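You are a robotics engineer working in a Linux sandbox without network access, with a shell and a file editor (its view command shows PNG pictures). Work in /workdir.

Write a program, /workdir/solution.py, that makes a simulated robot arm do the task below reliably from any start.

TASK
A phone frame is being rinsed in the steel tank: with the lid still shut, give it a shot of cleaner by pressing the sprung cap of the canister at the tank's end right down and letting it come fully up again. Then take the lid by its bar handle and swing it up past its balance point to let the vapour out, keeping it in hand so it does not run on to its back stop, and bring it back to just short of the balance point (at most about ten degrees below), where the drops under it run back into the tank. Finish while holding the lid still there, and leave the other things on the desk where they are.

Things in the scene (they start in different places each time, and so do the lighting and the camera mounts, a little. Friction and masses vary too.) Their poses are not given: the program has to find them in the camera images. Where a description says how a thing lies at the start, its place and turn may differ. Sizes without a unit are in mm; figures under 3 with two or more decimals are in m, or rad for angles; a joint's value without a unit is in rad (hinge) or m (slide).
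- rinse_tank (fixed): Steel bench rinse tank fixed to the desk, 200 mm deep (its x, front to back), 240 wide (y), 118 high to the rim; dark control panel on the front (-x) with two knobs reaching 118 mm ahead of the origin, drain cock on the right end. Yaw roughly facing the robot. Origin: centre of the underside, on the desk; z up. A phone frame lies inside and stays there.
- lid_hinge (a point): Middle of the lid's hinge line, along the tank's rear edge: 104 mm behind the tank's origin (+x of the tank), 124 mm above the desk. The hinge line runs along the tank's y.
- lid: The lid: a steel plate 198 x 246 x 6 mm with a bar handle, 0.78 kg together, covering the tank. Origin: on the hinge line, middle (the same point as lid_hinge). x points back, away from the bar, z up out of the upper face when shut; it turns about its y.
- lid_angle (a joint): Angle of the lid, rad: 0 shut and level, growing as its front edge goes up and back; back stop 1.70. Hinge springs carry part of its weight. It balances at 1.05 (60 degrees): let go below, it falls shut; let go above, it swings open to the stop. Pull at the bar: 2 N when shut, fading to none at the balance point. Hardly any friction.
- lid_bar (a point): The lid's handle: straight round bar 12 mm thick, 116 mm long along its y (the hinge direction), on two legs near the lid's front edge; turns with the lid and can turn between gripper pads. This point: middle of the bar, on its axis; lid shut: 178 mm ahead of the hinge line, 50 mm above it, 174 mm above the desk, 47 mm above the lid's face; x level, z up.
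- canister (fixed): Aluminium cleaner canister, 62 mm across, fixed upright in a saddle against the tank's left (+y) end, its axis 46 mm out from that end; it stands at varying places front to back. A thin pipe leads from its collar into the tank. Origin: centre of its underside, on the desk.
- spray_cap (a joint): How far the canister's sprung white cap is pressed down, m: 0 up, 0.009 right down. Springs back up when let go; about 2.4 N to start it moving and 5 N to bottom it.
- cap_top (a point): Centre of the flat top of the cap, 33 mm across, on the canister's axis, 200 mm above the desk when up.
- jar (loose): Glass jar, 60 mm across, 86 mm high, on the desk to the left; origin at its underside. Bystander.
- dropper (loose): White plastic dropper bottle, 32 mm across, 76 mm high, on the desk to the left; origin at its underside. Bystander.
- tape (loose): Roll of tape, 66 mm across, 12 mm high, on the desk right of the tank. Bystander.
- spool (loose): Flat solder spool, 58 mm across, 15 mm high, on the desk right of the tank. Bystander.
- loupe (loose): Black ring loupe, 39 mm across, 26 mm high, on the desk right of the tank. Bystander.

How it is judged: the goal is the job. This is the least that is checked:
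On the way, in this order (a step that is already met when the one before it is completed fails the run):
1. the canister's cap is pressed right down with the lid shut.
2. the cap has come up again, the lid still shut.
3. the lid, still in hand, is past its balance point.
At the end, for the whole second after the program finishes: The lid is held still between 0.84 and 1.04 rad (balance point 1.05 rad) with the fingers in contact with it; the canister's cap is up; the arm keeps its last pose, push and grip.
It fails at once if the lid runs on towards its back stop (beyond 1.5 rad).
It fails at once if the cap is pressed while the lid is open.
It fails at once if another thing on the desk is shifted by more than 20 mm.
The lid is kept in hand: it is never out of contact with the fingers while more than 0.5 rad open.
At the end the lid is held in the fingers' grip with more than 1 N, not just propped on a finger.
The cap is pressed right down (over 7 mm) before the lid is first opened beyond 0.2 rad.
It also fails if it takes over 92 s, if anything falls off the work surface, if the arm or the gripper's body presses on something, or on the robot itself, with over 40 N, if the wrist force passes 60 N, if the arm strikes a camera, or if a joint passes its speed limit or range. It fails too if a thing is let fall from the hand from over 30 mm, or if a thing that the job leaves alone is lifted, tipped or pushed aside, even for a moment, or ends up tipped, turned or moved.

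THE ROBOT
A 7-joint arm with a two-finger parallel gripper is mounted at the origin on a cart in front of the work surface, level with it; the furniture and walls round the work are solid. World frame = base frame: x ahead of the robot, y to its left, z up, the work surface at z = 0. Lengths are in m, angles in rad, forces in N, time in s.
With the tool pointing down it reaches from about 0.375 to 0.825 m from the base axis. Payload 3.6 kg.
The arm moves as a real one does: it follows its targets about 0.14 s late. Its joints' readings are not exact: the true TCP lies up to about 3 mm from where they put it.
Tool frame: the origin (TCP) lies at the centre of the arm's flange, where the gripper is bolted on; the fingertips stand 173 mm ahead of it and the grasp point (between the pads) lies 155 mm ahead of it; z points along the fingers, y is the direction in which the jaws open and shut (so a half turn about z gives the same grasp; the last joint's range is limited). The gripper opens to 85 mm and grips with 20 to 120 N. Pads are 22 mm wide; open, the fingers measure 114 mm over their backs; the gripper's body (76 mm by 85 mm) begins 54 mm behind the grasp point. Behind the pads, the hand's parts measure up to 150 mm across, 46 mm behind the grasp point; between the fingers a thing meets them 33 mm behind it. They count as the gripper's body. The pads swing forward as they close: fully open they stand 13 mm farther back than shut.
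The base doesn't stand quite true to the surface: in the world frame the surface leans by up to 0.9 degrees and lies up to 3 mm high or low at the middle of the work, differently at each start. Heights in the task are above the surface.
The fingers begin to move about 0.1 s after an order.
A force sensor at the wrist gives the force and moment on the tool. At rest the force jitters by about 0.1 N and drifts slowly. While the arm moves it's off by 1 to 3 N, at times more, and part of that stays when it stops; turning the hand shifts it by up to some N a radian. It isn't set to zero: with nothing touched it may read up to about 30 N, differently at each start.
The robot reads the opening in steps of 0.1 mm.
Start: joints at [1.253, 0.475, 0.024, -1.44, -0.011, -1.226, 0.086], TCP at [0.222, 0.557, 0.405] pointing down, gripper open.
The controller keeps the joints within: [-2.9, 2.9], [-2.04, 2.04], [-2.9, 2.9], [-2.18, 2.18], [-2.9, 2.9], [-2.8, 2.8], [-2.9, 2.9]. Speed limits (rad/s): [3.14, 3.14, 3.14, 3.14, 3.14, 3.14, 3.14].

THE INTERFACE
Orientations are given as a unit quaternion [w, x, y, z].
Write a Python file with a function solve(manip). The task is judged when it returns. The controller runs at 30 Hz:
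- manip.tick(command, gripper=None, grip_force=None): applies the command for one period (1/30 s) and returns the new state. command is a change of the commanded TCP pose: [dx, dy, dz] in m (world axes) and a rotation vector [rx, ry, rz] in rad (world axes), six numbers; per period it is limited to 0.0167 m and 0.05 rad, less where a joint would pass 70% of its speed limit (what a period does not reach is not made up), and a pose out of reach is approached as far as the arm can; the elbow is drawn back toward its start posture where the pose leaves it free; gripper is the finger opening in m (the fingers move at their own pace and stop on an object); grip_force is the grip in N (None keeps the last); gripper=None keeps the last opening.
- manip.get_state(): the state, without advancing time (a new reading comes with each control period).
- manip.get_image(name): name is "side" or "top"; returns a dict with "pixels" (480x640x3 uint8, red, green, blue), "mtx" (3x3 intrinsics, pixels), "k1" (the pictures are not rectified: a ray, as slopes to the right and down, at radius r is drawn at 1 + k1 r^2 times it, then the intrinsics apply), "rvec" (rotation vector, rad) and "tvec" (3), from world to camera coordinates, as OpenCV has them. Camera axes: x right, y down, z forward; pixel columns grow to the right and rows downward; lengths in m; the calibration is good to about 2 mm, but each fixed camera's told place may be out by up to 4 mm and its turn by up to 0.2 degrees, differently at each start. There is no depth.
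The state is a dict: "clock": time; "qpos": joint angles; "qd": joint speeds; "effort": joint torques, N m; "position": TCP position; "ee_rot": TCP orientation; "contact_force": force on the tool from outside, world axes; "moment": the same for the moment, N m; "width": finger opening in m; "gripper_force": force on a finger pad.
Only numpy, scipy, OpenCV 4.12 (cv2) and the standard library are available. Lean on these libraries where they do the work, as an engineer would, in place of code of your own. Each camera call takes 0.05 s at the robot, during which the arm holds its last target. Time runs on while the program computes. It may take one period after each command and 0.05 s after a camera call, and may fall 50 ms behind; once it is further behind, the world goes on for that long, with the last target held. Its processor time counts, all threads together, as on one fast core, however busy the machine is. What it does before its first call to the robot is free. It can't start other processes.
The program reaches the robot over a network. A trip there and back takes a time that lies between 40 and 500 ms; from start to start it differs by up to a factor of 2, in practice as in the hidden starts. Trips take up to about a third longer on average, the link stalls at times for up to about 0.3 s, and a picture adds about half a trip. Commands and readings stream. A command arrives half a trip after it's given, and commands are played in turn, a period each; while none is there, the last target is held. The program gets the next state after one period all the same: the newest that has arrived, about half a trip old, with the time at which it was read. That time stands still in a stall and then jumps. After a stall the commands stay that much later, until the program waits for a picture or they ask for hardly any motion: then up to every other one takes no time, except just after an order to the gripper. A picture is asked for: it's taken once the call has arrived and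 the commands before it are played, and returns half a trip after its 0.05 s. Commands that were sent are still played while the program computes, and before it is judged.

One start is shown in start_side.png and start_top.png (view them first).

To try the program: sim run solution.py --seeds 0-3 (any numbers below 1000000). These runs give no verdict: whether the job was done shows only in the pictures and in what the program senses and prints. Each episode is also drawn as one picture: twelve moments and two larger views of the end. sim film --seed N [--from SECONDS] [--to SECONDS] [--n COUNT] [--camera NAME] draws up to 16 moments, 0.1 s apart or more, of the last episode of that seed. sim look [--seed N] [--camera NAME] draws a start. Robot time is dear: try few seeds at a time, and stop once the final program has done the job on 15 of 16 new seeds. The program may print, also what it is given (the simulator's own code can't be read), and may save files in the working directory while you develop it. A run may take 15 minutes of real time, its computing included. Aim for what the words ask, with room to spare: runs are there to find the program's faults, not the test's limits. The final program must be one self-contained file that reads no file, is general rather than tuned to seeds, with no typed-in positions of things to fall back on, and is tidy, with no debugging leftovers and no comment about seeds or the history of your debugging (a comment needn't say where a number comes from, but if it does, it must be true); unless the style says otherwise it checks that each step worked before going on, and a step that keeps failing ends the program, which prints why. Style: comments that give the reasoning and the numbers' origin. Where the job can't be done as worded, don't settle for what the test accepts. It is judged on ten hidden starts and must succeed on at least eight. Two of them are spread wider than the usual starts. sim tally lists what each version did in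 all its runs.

View /workdir/start_side.png

View /workdir/start_top.png

```bash
cd /workdir; ls -la; sim --help; sim run --help; sim look --help; sim film --help; nproc; python3 -V
```

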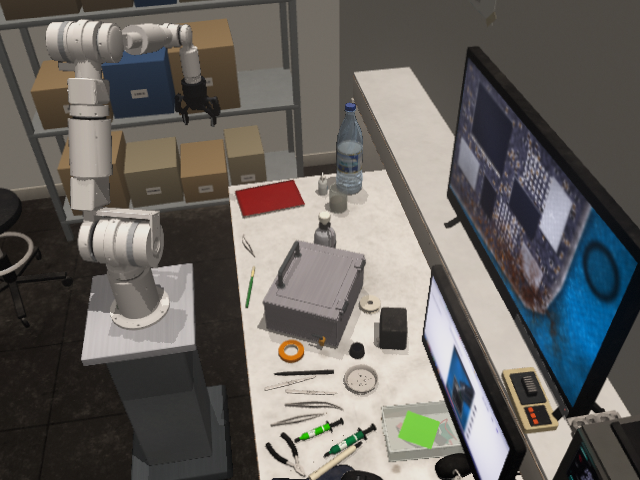

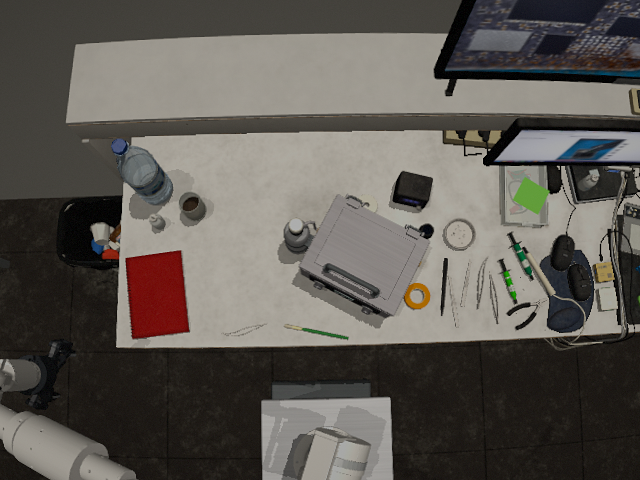

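```text
total 844
drwxr-xr-x  3 agent agent   4096 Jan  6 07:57 .
drwxr-xr-x 23 root  root    4096 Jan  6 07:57 ..
drwxr-xr-x  2 agent agent   4096 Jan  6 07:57 pics
-rw-r--r--  1 agent agent 415577 Jan  1  1970 start_side.png
-rw-r--r--  1 agent agent 433716 Jan  1  1970 start_top.png
usage: sim [-h] {run,look,film,tally} ...

positional arguments:
  {run,look,film,tally}

options:
  -h, --help            show this help message and exit
usage: sim run [-h] [--seeds SEEDS] [--film] program

positional arguments:
  program

options:
  -h, --help     show this help message and exit
  --seeds SEEDS
  --film
usage: sim look [-h] [--seed SEED] [--camera CAMERA]

options:
  -h, --help       show this help message and exit
  --seed SEED
  --camera CAMERA
usage: sim film [-h] [--seed SEED] [--from START] [--to STOP] [--n N]
                [--camera CAMERA]

options:
  -h, --help       show this help message and exit
  --seed SEED
  --from START
  --to STOP
  --n N
  --camera CAMERA
4
Python 3.13.15
```

```bash
cd /workdir; mkdir -p data; cat > grab.py <<'E'
import numpy as np, pickle, time, os
def solve(manip):
    s=manip.get_state(); print(s)
    d={'state':s}
    for n in ('top','side'):
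        d[n]=manip.get_image(n); print(n,{k:v for k,v in d[n].items() if k!='pixels'}, manip.get_state()['clock'])
    d['top2']=manip.get_image('top')
    i=len(os.listdir('data'))
    pickle.dump(d,open(f'data/g{i}.pkl','wb'))
E
sim run grab.py --seeds 0-3; ls data pics; sim look --seed 5; sim tally
```

```text
seed 0: ran (2.91 s)
  peaks (forces smoothed over 0.04 s; joint_speed as a share of its limit): {'wrist_N': 0.01, 'joint_speed': 0.0}
  printed:
    {'clock': 0.0, 'qpos': array([ 1.25172591,  0.47555   ,  0.02643147, -1.44376551, -0.00817072,
           -1.22399899,  0.08452227]), 'qd': array([-1.05398251e-03, -9.13089662e-04, -8.68150729e-04,  5.49939738e-05,
            5.30533377e-04,  1.57583737e-03,  3.46634532e-04]), 'effort': array([-9.72471165e-02, -4.85882067e+01, -2.47585786e+00,  1.35763834e+01,
           -1.22377370e+00,  6.46396522e-02,  2.16293151e-02]), 'position': array([0.2206194 , 0.55734998, 0.40303536]), 'ee_rot': array([-0.00122692,  0.82705033,  0.56212299, -0.00199613]), 'contact_force': array([  6.08706841,  11.7998448 , -19.77115032]), 'moment': array([ 0.28275523, -0.36199046, -0.13014418]), 'gripper_force': 0.0, 'width': 0.085455}
    top {'mtx': array([[561.67574238,   0.        , 310.87197744],
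           [  0.        , 561.67574238, 235.67955326],
           [  0.        ,   0.        ,   1.        ]]), 'k1': -0.16685475018829732, 'rvec': array([ 2.0987369 , -2.10599785,  0.2247243 ]), 'tvec': array([0.05627824, 0.54906428, 1.33395867])} 0.35
    side {'mtx': array([[611.86475099,   0.        , 317.62883736],
           [  0.        , 611.86475099, 238.08589268],
           [  0.        ,   0.        ,   1.        ]]), 'k1': -0.06670305137360102, 'rvec': array([ 2.27137531, -0.22134902,  0.07547626]), 'tvec': array([-0.49636274,  0.19408696,  1.70315235])} 0.8833
seed 1: ran (2.69 s)
  peaks (forces smoothed over 0.04 s; joint_speed as a share of its limit): {'wrist_N': 0.27, 'joint_speed': 0.0}
  printed:
    {'clock': 0.0, 'qpos': array([ 1.25639375,  0.47555534,  0.02634963, -1.44383348, -0.00824098,
           -1.22599833,  0.08662951]), 'qd': array([ 4.01377101e-03, -3.75053399e-06,  1.42134730e-03,  7.58336608e-04,
            1.77788619e-03,  2.01006145e-03,  4.20814141e-04]), 'effort': array([-6.67853667e-01, -4.80852197e+01, -2.45404684e+00,  1.37720336e+01,
           -1.18256080e+00,  7.94478134e-02,  2.12175023e-02]), 'position': array([0.21797161, 0.55806187, 0.40301522]), 'ee_rot': array([-5.24761756e-04,  8.26341310e-01,  5.63162575e-01, -2.77089997e-03]), 'contact_force': array([  1.78495773, -11.17748174,  -5.09632517]), 'moment': array([-0.12238436,  0.03863359, -0.13751667]), 'gripper_force': 0.0, 'width': 0.085455}
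    top {'mtx': array([[561.67574238,   0.        , 310.87197744],
           [  0.        , 561.67574238, 235.67955326],
           [  0.        ,   0.        ,   1.        ]]), 'k1': -0.16685475018829732, 'rvec': array([ 2.10906351, -2.14837907,  0.20294466]), 'tvec': array([0.04443292, 0.51782943, 1.34786091])} 0.3167
    side {'mtx': array([[611.86475099,   0.        , 317.62883736],
           [  0.        , 611.86475099, 238.08589268],
           [  0.        ,   0.        ,   1.        ]]), 'k1': -0.06670305137360102, 'rvec': array([ 2.30775137, -0.20418373,  0.0615902 ]), 'tvec': array([-0.50298852,  0.1688431 ,  1.72322252])} 0.75
seed 2: ran (2.79 s)
  peaks (forces smoothed over 0.04 s; joint_speed as a share of its limit): {'wrist_N': 0.18, 'joint_speed': 0.0}
  printed:
    {'clock': 0.0, 'qpos': array([ 1.25111009,  0.47923565,  0.02641578, -1.44373533, -0.00819945,
           -1.22404282,  0.08427551]), 'qd': array([ 0.00038776, -0.00045332,  0.00047999, -0.00011628,  0.00057579,
            0.00040119,  0.00015204]), 'effort': array([-1.92238182e-01, -3.71843760e+01, -2.48068264e+00,  1.35211147e+01,
           -1.20098872e+00, -2.27383696e-02, -3.72758360e-03]), 'position': array([0.22115219, 0.55775113, 0.40084221]), 'ee_rot': array([-8.85089504e-05,  8.27154865e-01,  5.61963436e-01, -3.45235899e-03]), 'contact_force': array([ -0.45421587,  -4.31822908, -16.9479976 ]), 'moment': array([ 0.15548816,  0.22982597, -0.06351614]), 'gripper_force': 0.0, 'width': 0.085455}
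    top {'mtx': array([[561.67574238,   0.        , 310.87197744],
           [  0.        , 561.67574238, 235.67955326],
           [  0.        ,   0.        ,   1.        ]]), 'k1': -0.16685475018829732, 'rvec': array([ 2.07281567, -2.12788756,  0.21168981]), 'tvec': array([0.05589906, 0.53058786, 1.35845417])} 0.35
    side {'mtx': array([[611.86475099,   0.        , 317.62883736],
           [  0.        , 611.86475099, 238.08589268],
           [  0.        ,   0.        ,   1.        ]]), 'k1': -0.06670305137360102, 'rvec': array([ 2.26280306, -0.20662259,  0.07846705]), 'tvec': array([-0.5117598 ,  0.21403118,  1.7104758 ])} 0.8417
seed 3: ran (2.62 s)
  peaks (forces smoothed over 0.04 s; joint_speed as a share of its limit): {'wrist_N': 0.31, 'joint_speed': 0.0}
  printed:
    {'clock': 0.0, 'qpos': array([ 1.24897194,  0.47922001,  0.02655238, -1.44375743, -0.00815284,
           -1.22401943,  0.08425443]), 'qd': array([ 1.01608853e-03, -5.81622071e-04,  2.17120366e-04,  4.57105887e-05,
            3.85953592e-04, -2.95865630e-04,  1.85504049e-05]), 'effort': array([ 5.19016307e-01, -3.70763976e+01, -2.19763281e+00,  1.35499841e+01,
           -1.19043980e+00, -1.96959507e-02,  2.61552777e-02]), 'position': array([0.22228058, 0.55730508, 0.4008343 ]), 'ee_rot': array([-1.39242009e-04,  8.27719542e-01,  5.61131216e-01, -3.47848797e-03]), 'contact_force': array([ 5.54780717, -0.05866992,  0.44707061]), 'moment': array([ 0.00088071, -0.07514665, -0.04098787]), 'gripper_force': 0.0, 'width': 0.085455}
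    top {'mtx': array([[561.67574238,   0.        , 310.87197744],
           [  0.        , 561.67574238, 235.67955326],
           [  0.        ,   0.        ,   1.        ]]), 'k1': -0.16685475018829732, 'rvec': array([ 2.12288618, -2.08485719,  0.22289778]), 'tvec': array([0.03449736, 0.52967034, 1.34890256])} 0.3
    side {'mtx': array([[611.86475099,   0.        , 317.62883736],
           [  0.        , 611.86475099, 238.08589268],
           [  0.        ,   0.        ,   1.        ]]), 'k1': -0.06670305137360102, 'rvec': array([ 2.28339078, -0.16537715,  0.1241793 ]), 'tvec': array([-0.51605477,  0.16200263,  1.70472812])} 0.7667
4 run
data:
g0.pkl
g1.pkl
g2.pkl
g3.pkl

pics:
picture: /workdir/pics/look_1.png
version 1, grab.py: 4 runs, on seeds 0-3; peak wrist force 0 N, highest fall 0 mm, largest shift of a thing to be left alone 0 mm
The program as it stands hasn't run.
```

```bash
cd /workdir; cat > v.py <<'E'
import pickle,cv2,numpy as np
rows=[]
for i in range(4):
    d=pickle.load(open(f'data/g{i}.pkl','rb'))
    a=d['top']['pixels'][150:350,240:480]; b=d['side']['pixels'][180:380,210:450]
    rows.append(np.hstack([cv2.resize(x,None,fx=3.5,fy=3.5,interpolation=cv2.INTER_CUBIC) for x in (a,b)]))
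    for n in('top','side'):
        R=cv2.Rodrigues(d[n]['rvec'])[0]; print(n,-R.T@d[n]['tvec'])
cv2.imwrite('pics/a.png',np.vstack(rows[:2])[:,:,::-1]);cv2.imwrite('pics/b.png',np.vstack(rows[2:])[:,:,::-1])
E
python3 v.py
```

View /workdir/pics/a.png

View /workdir/pics/b.png

View /workdir/pics/look_1.png

```text
top [0.22588092 0.03271761 1.43149789]
side [ 0.2768141  -1.24005315  1.25868879]
top [0.26485469 0.04719757 1.41932202]
side [ 0.32942428 -1.2239053   1.28239494]
top [0.22795773 0.02445666 1.44134765]
side [ 0.31468948 -1.24442417  1.25929104]
top [0.24536502 0.0456079  1.42190031]
side [ 0.29630708 -1.24062277  1.24813097]
```

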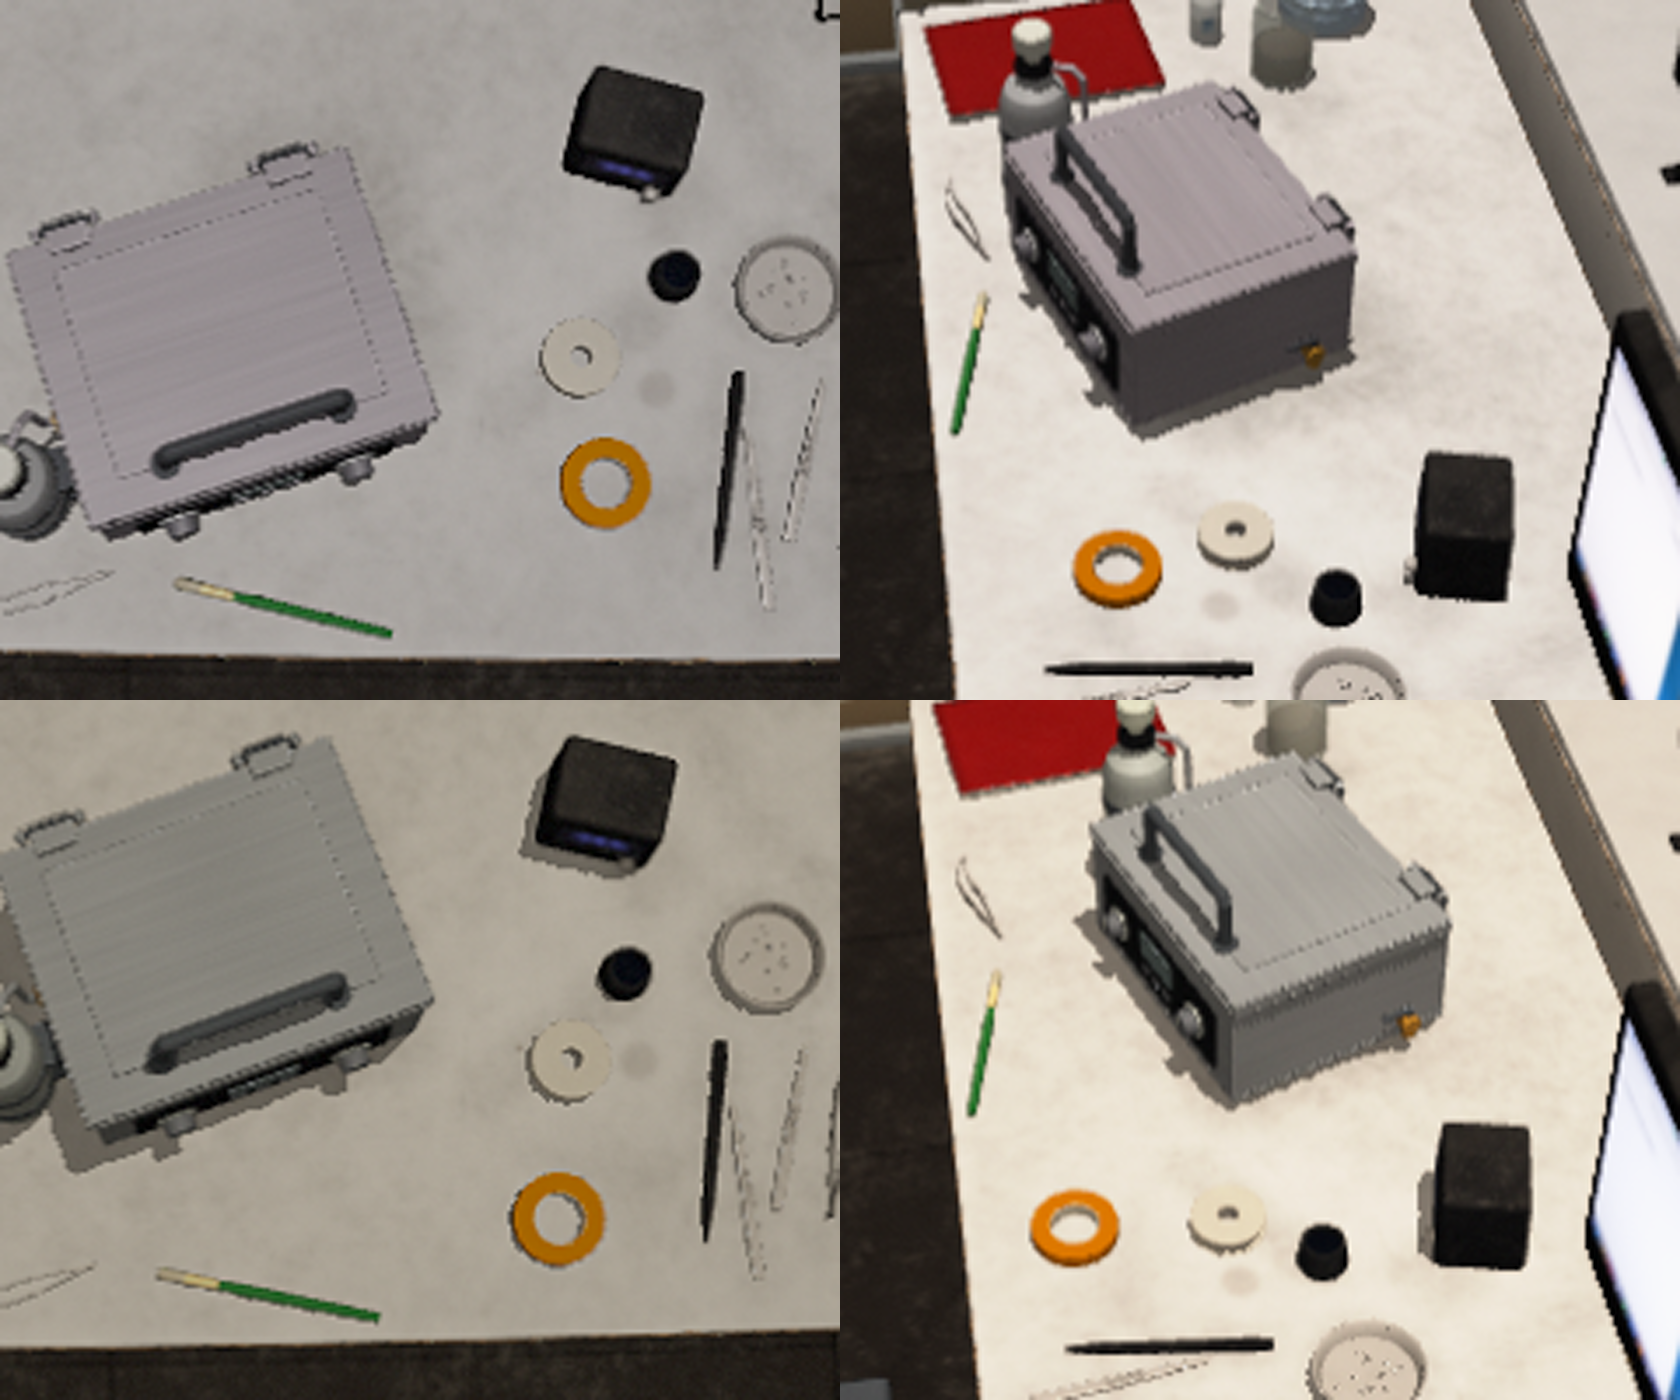

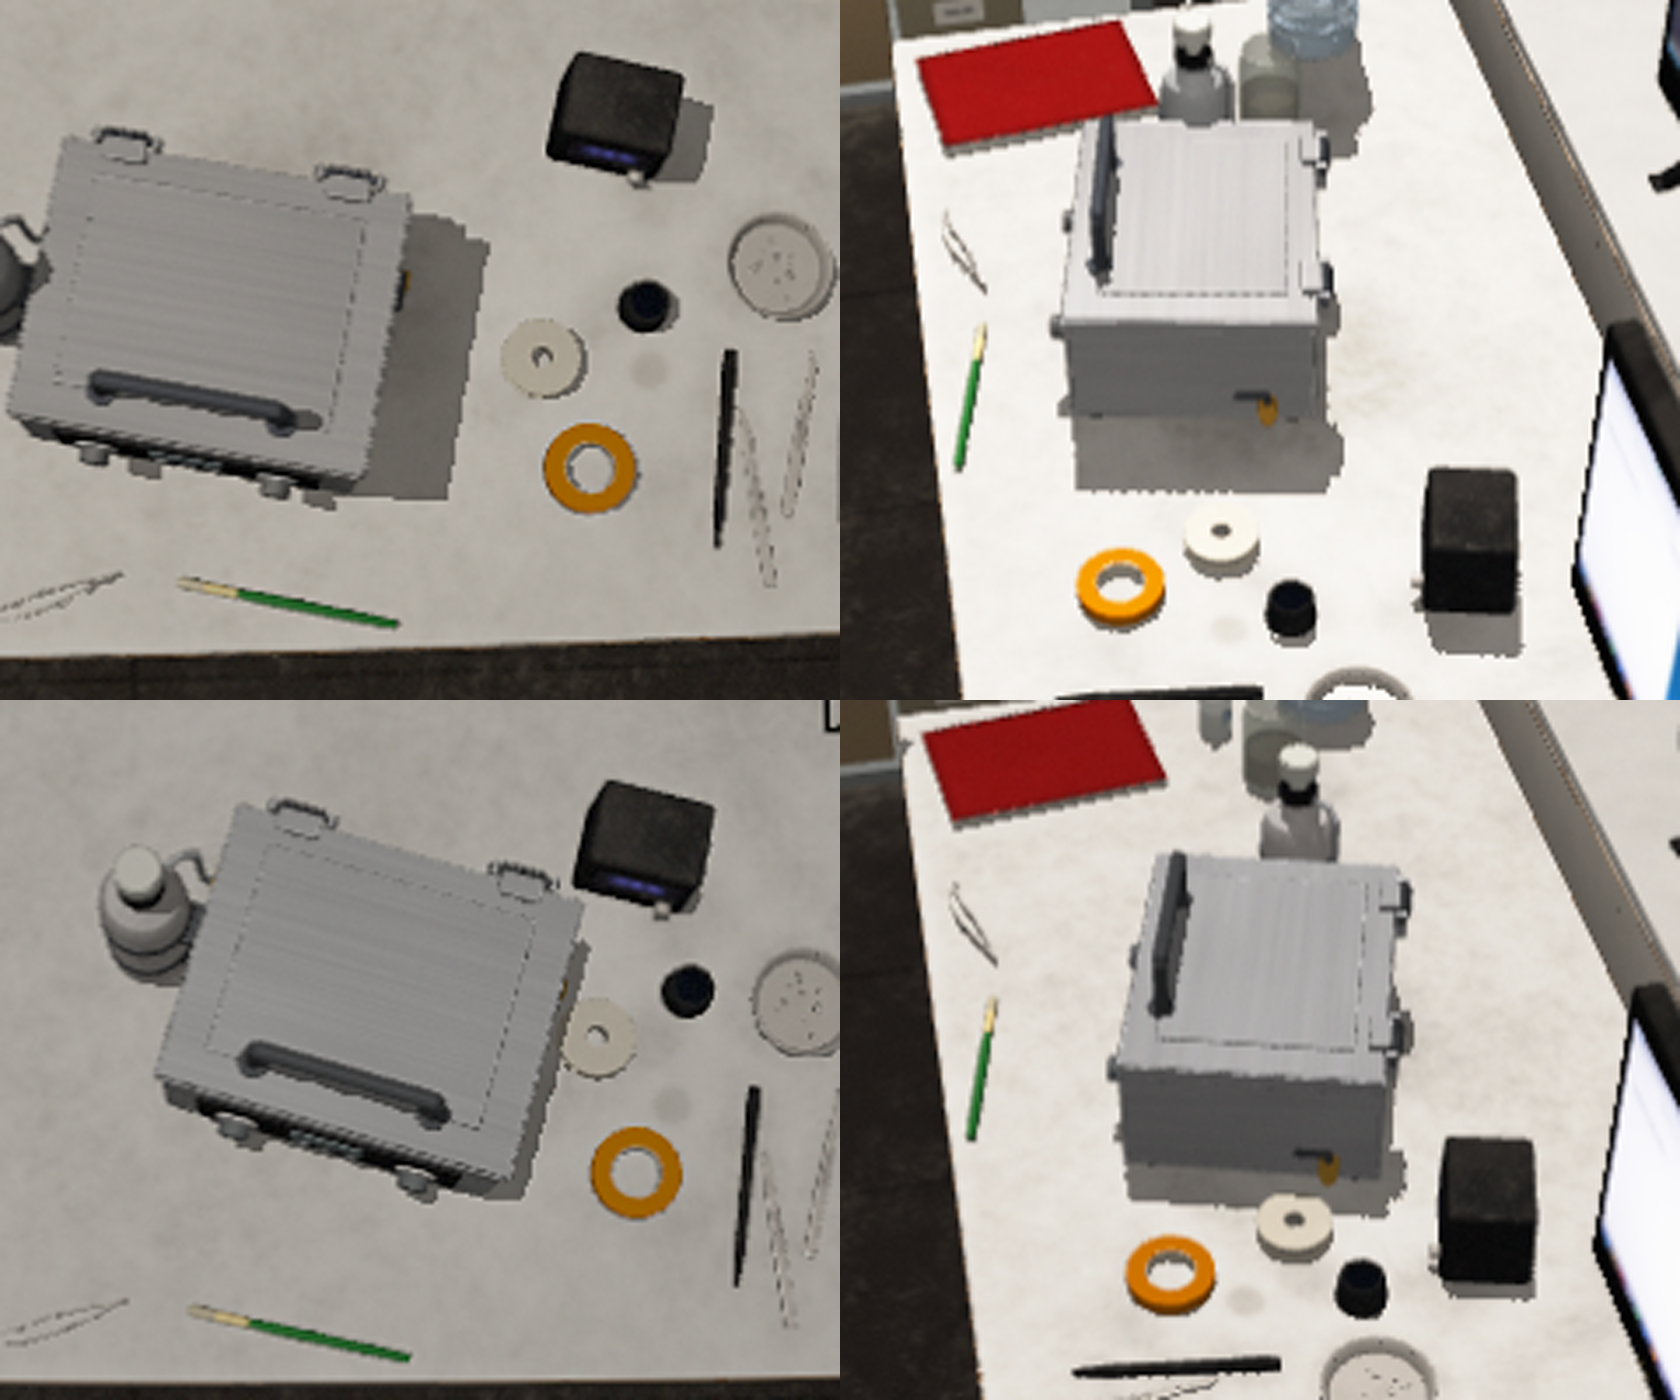

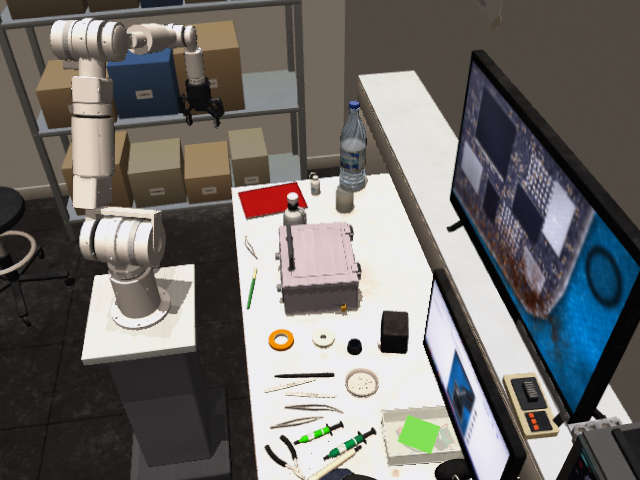

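```bash
cd /workdir; cat > grab.py <<'E'
import pickle, os
def solve(manip):
    d={n:manip.get_image(n) for n in ('top','side')}
    pickle.dump(d,open(f'data/g{len(os.listdir("data"))}.pkl','wb'))
E
sim run grab.py --seeds 4-15 | grep -c ran
cat > v.py <<'E'
import pickle,cv2,numpy as np
def proj(im,P):
    return cv2.projectPoints(P.reshape(-1,3),im['rvec'],im['tvec'],im['mtx'],np.array([im['k1'],0,0,0]))[0].reshape(P.shape[:-1]+(2,)).astype(np.float32)
X,Y=np.meshgrid(np.arange(.75,.3,-.002),np.arange(.4,-.3,-.002),indexing='ij')
t=[]
for i in range(16):
    d=pickle.load(open(f'data/g{i}.pkl','rb'))
    P=np.dstack([X,Y,X*0+.174])
    t.append(np.vstack([cv2.remap(d[n]['pixels'],proj(d[n],P),None,cv2.INTER_CUBIC) for n in('top','side')]))
cv2.imwrite('pics/a.png',np.vstack([np.hstack(t[i:i+4]) for i in range(0,16,4)])[:,:,::-1])
E
python3 v.py
```

View /workdir/pics/a.png

```text
12
```

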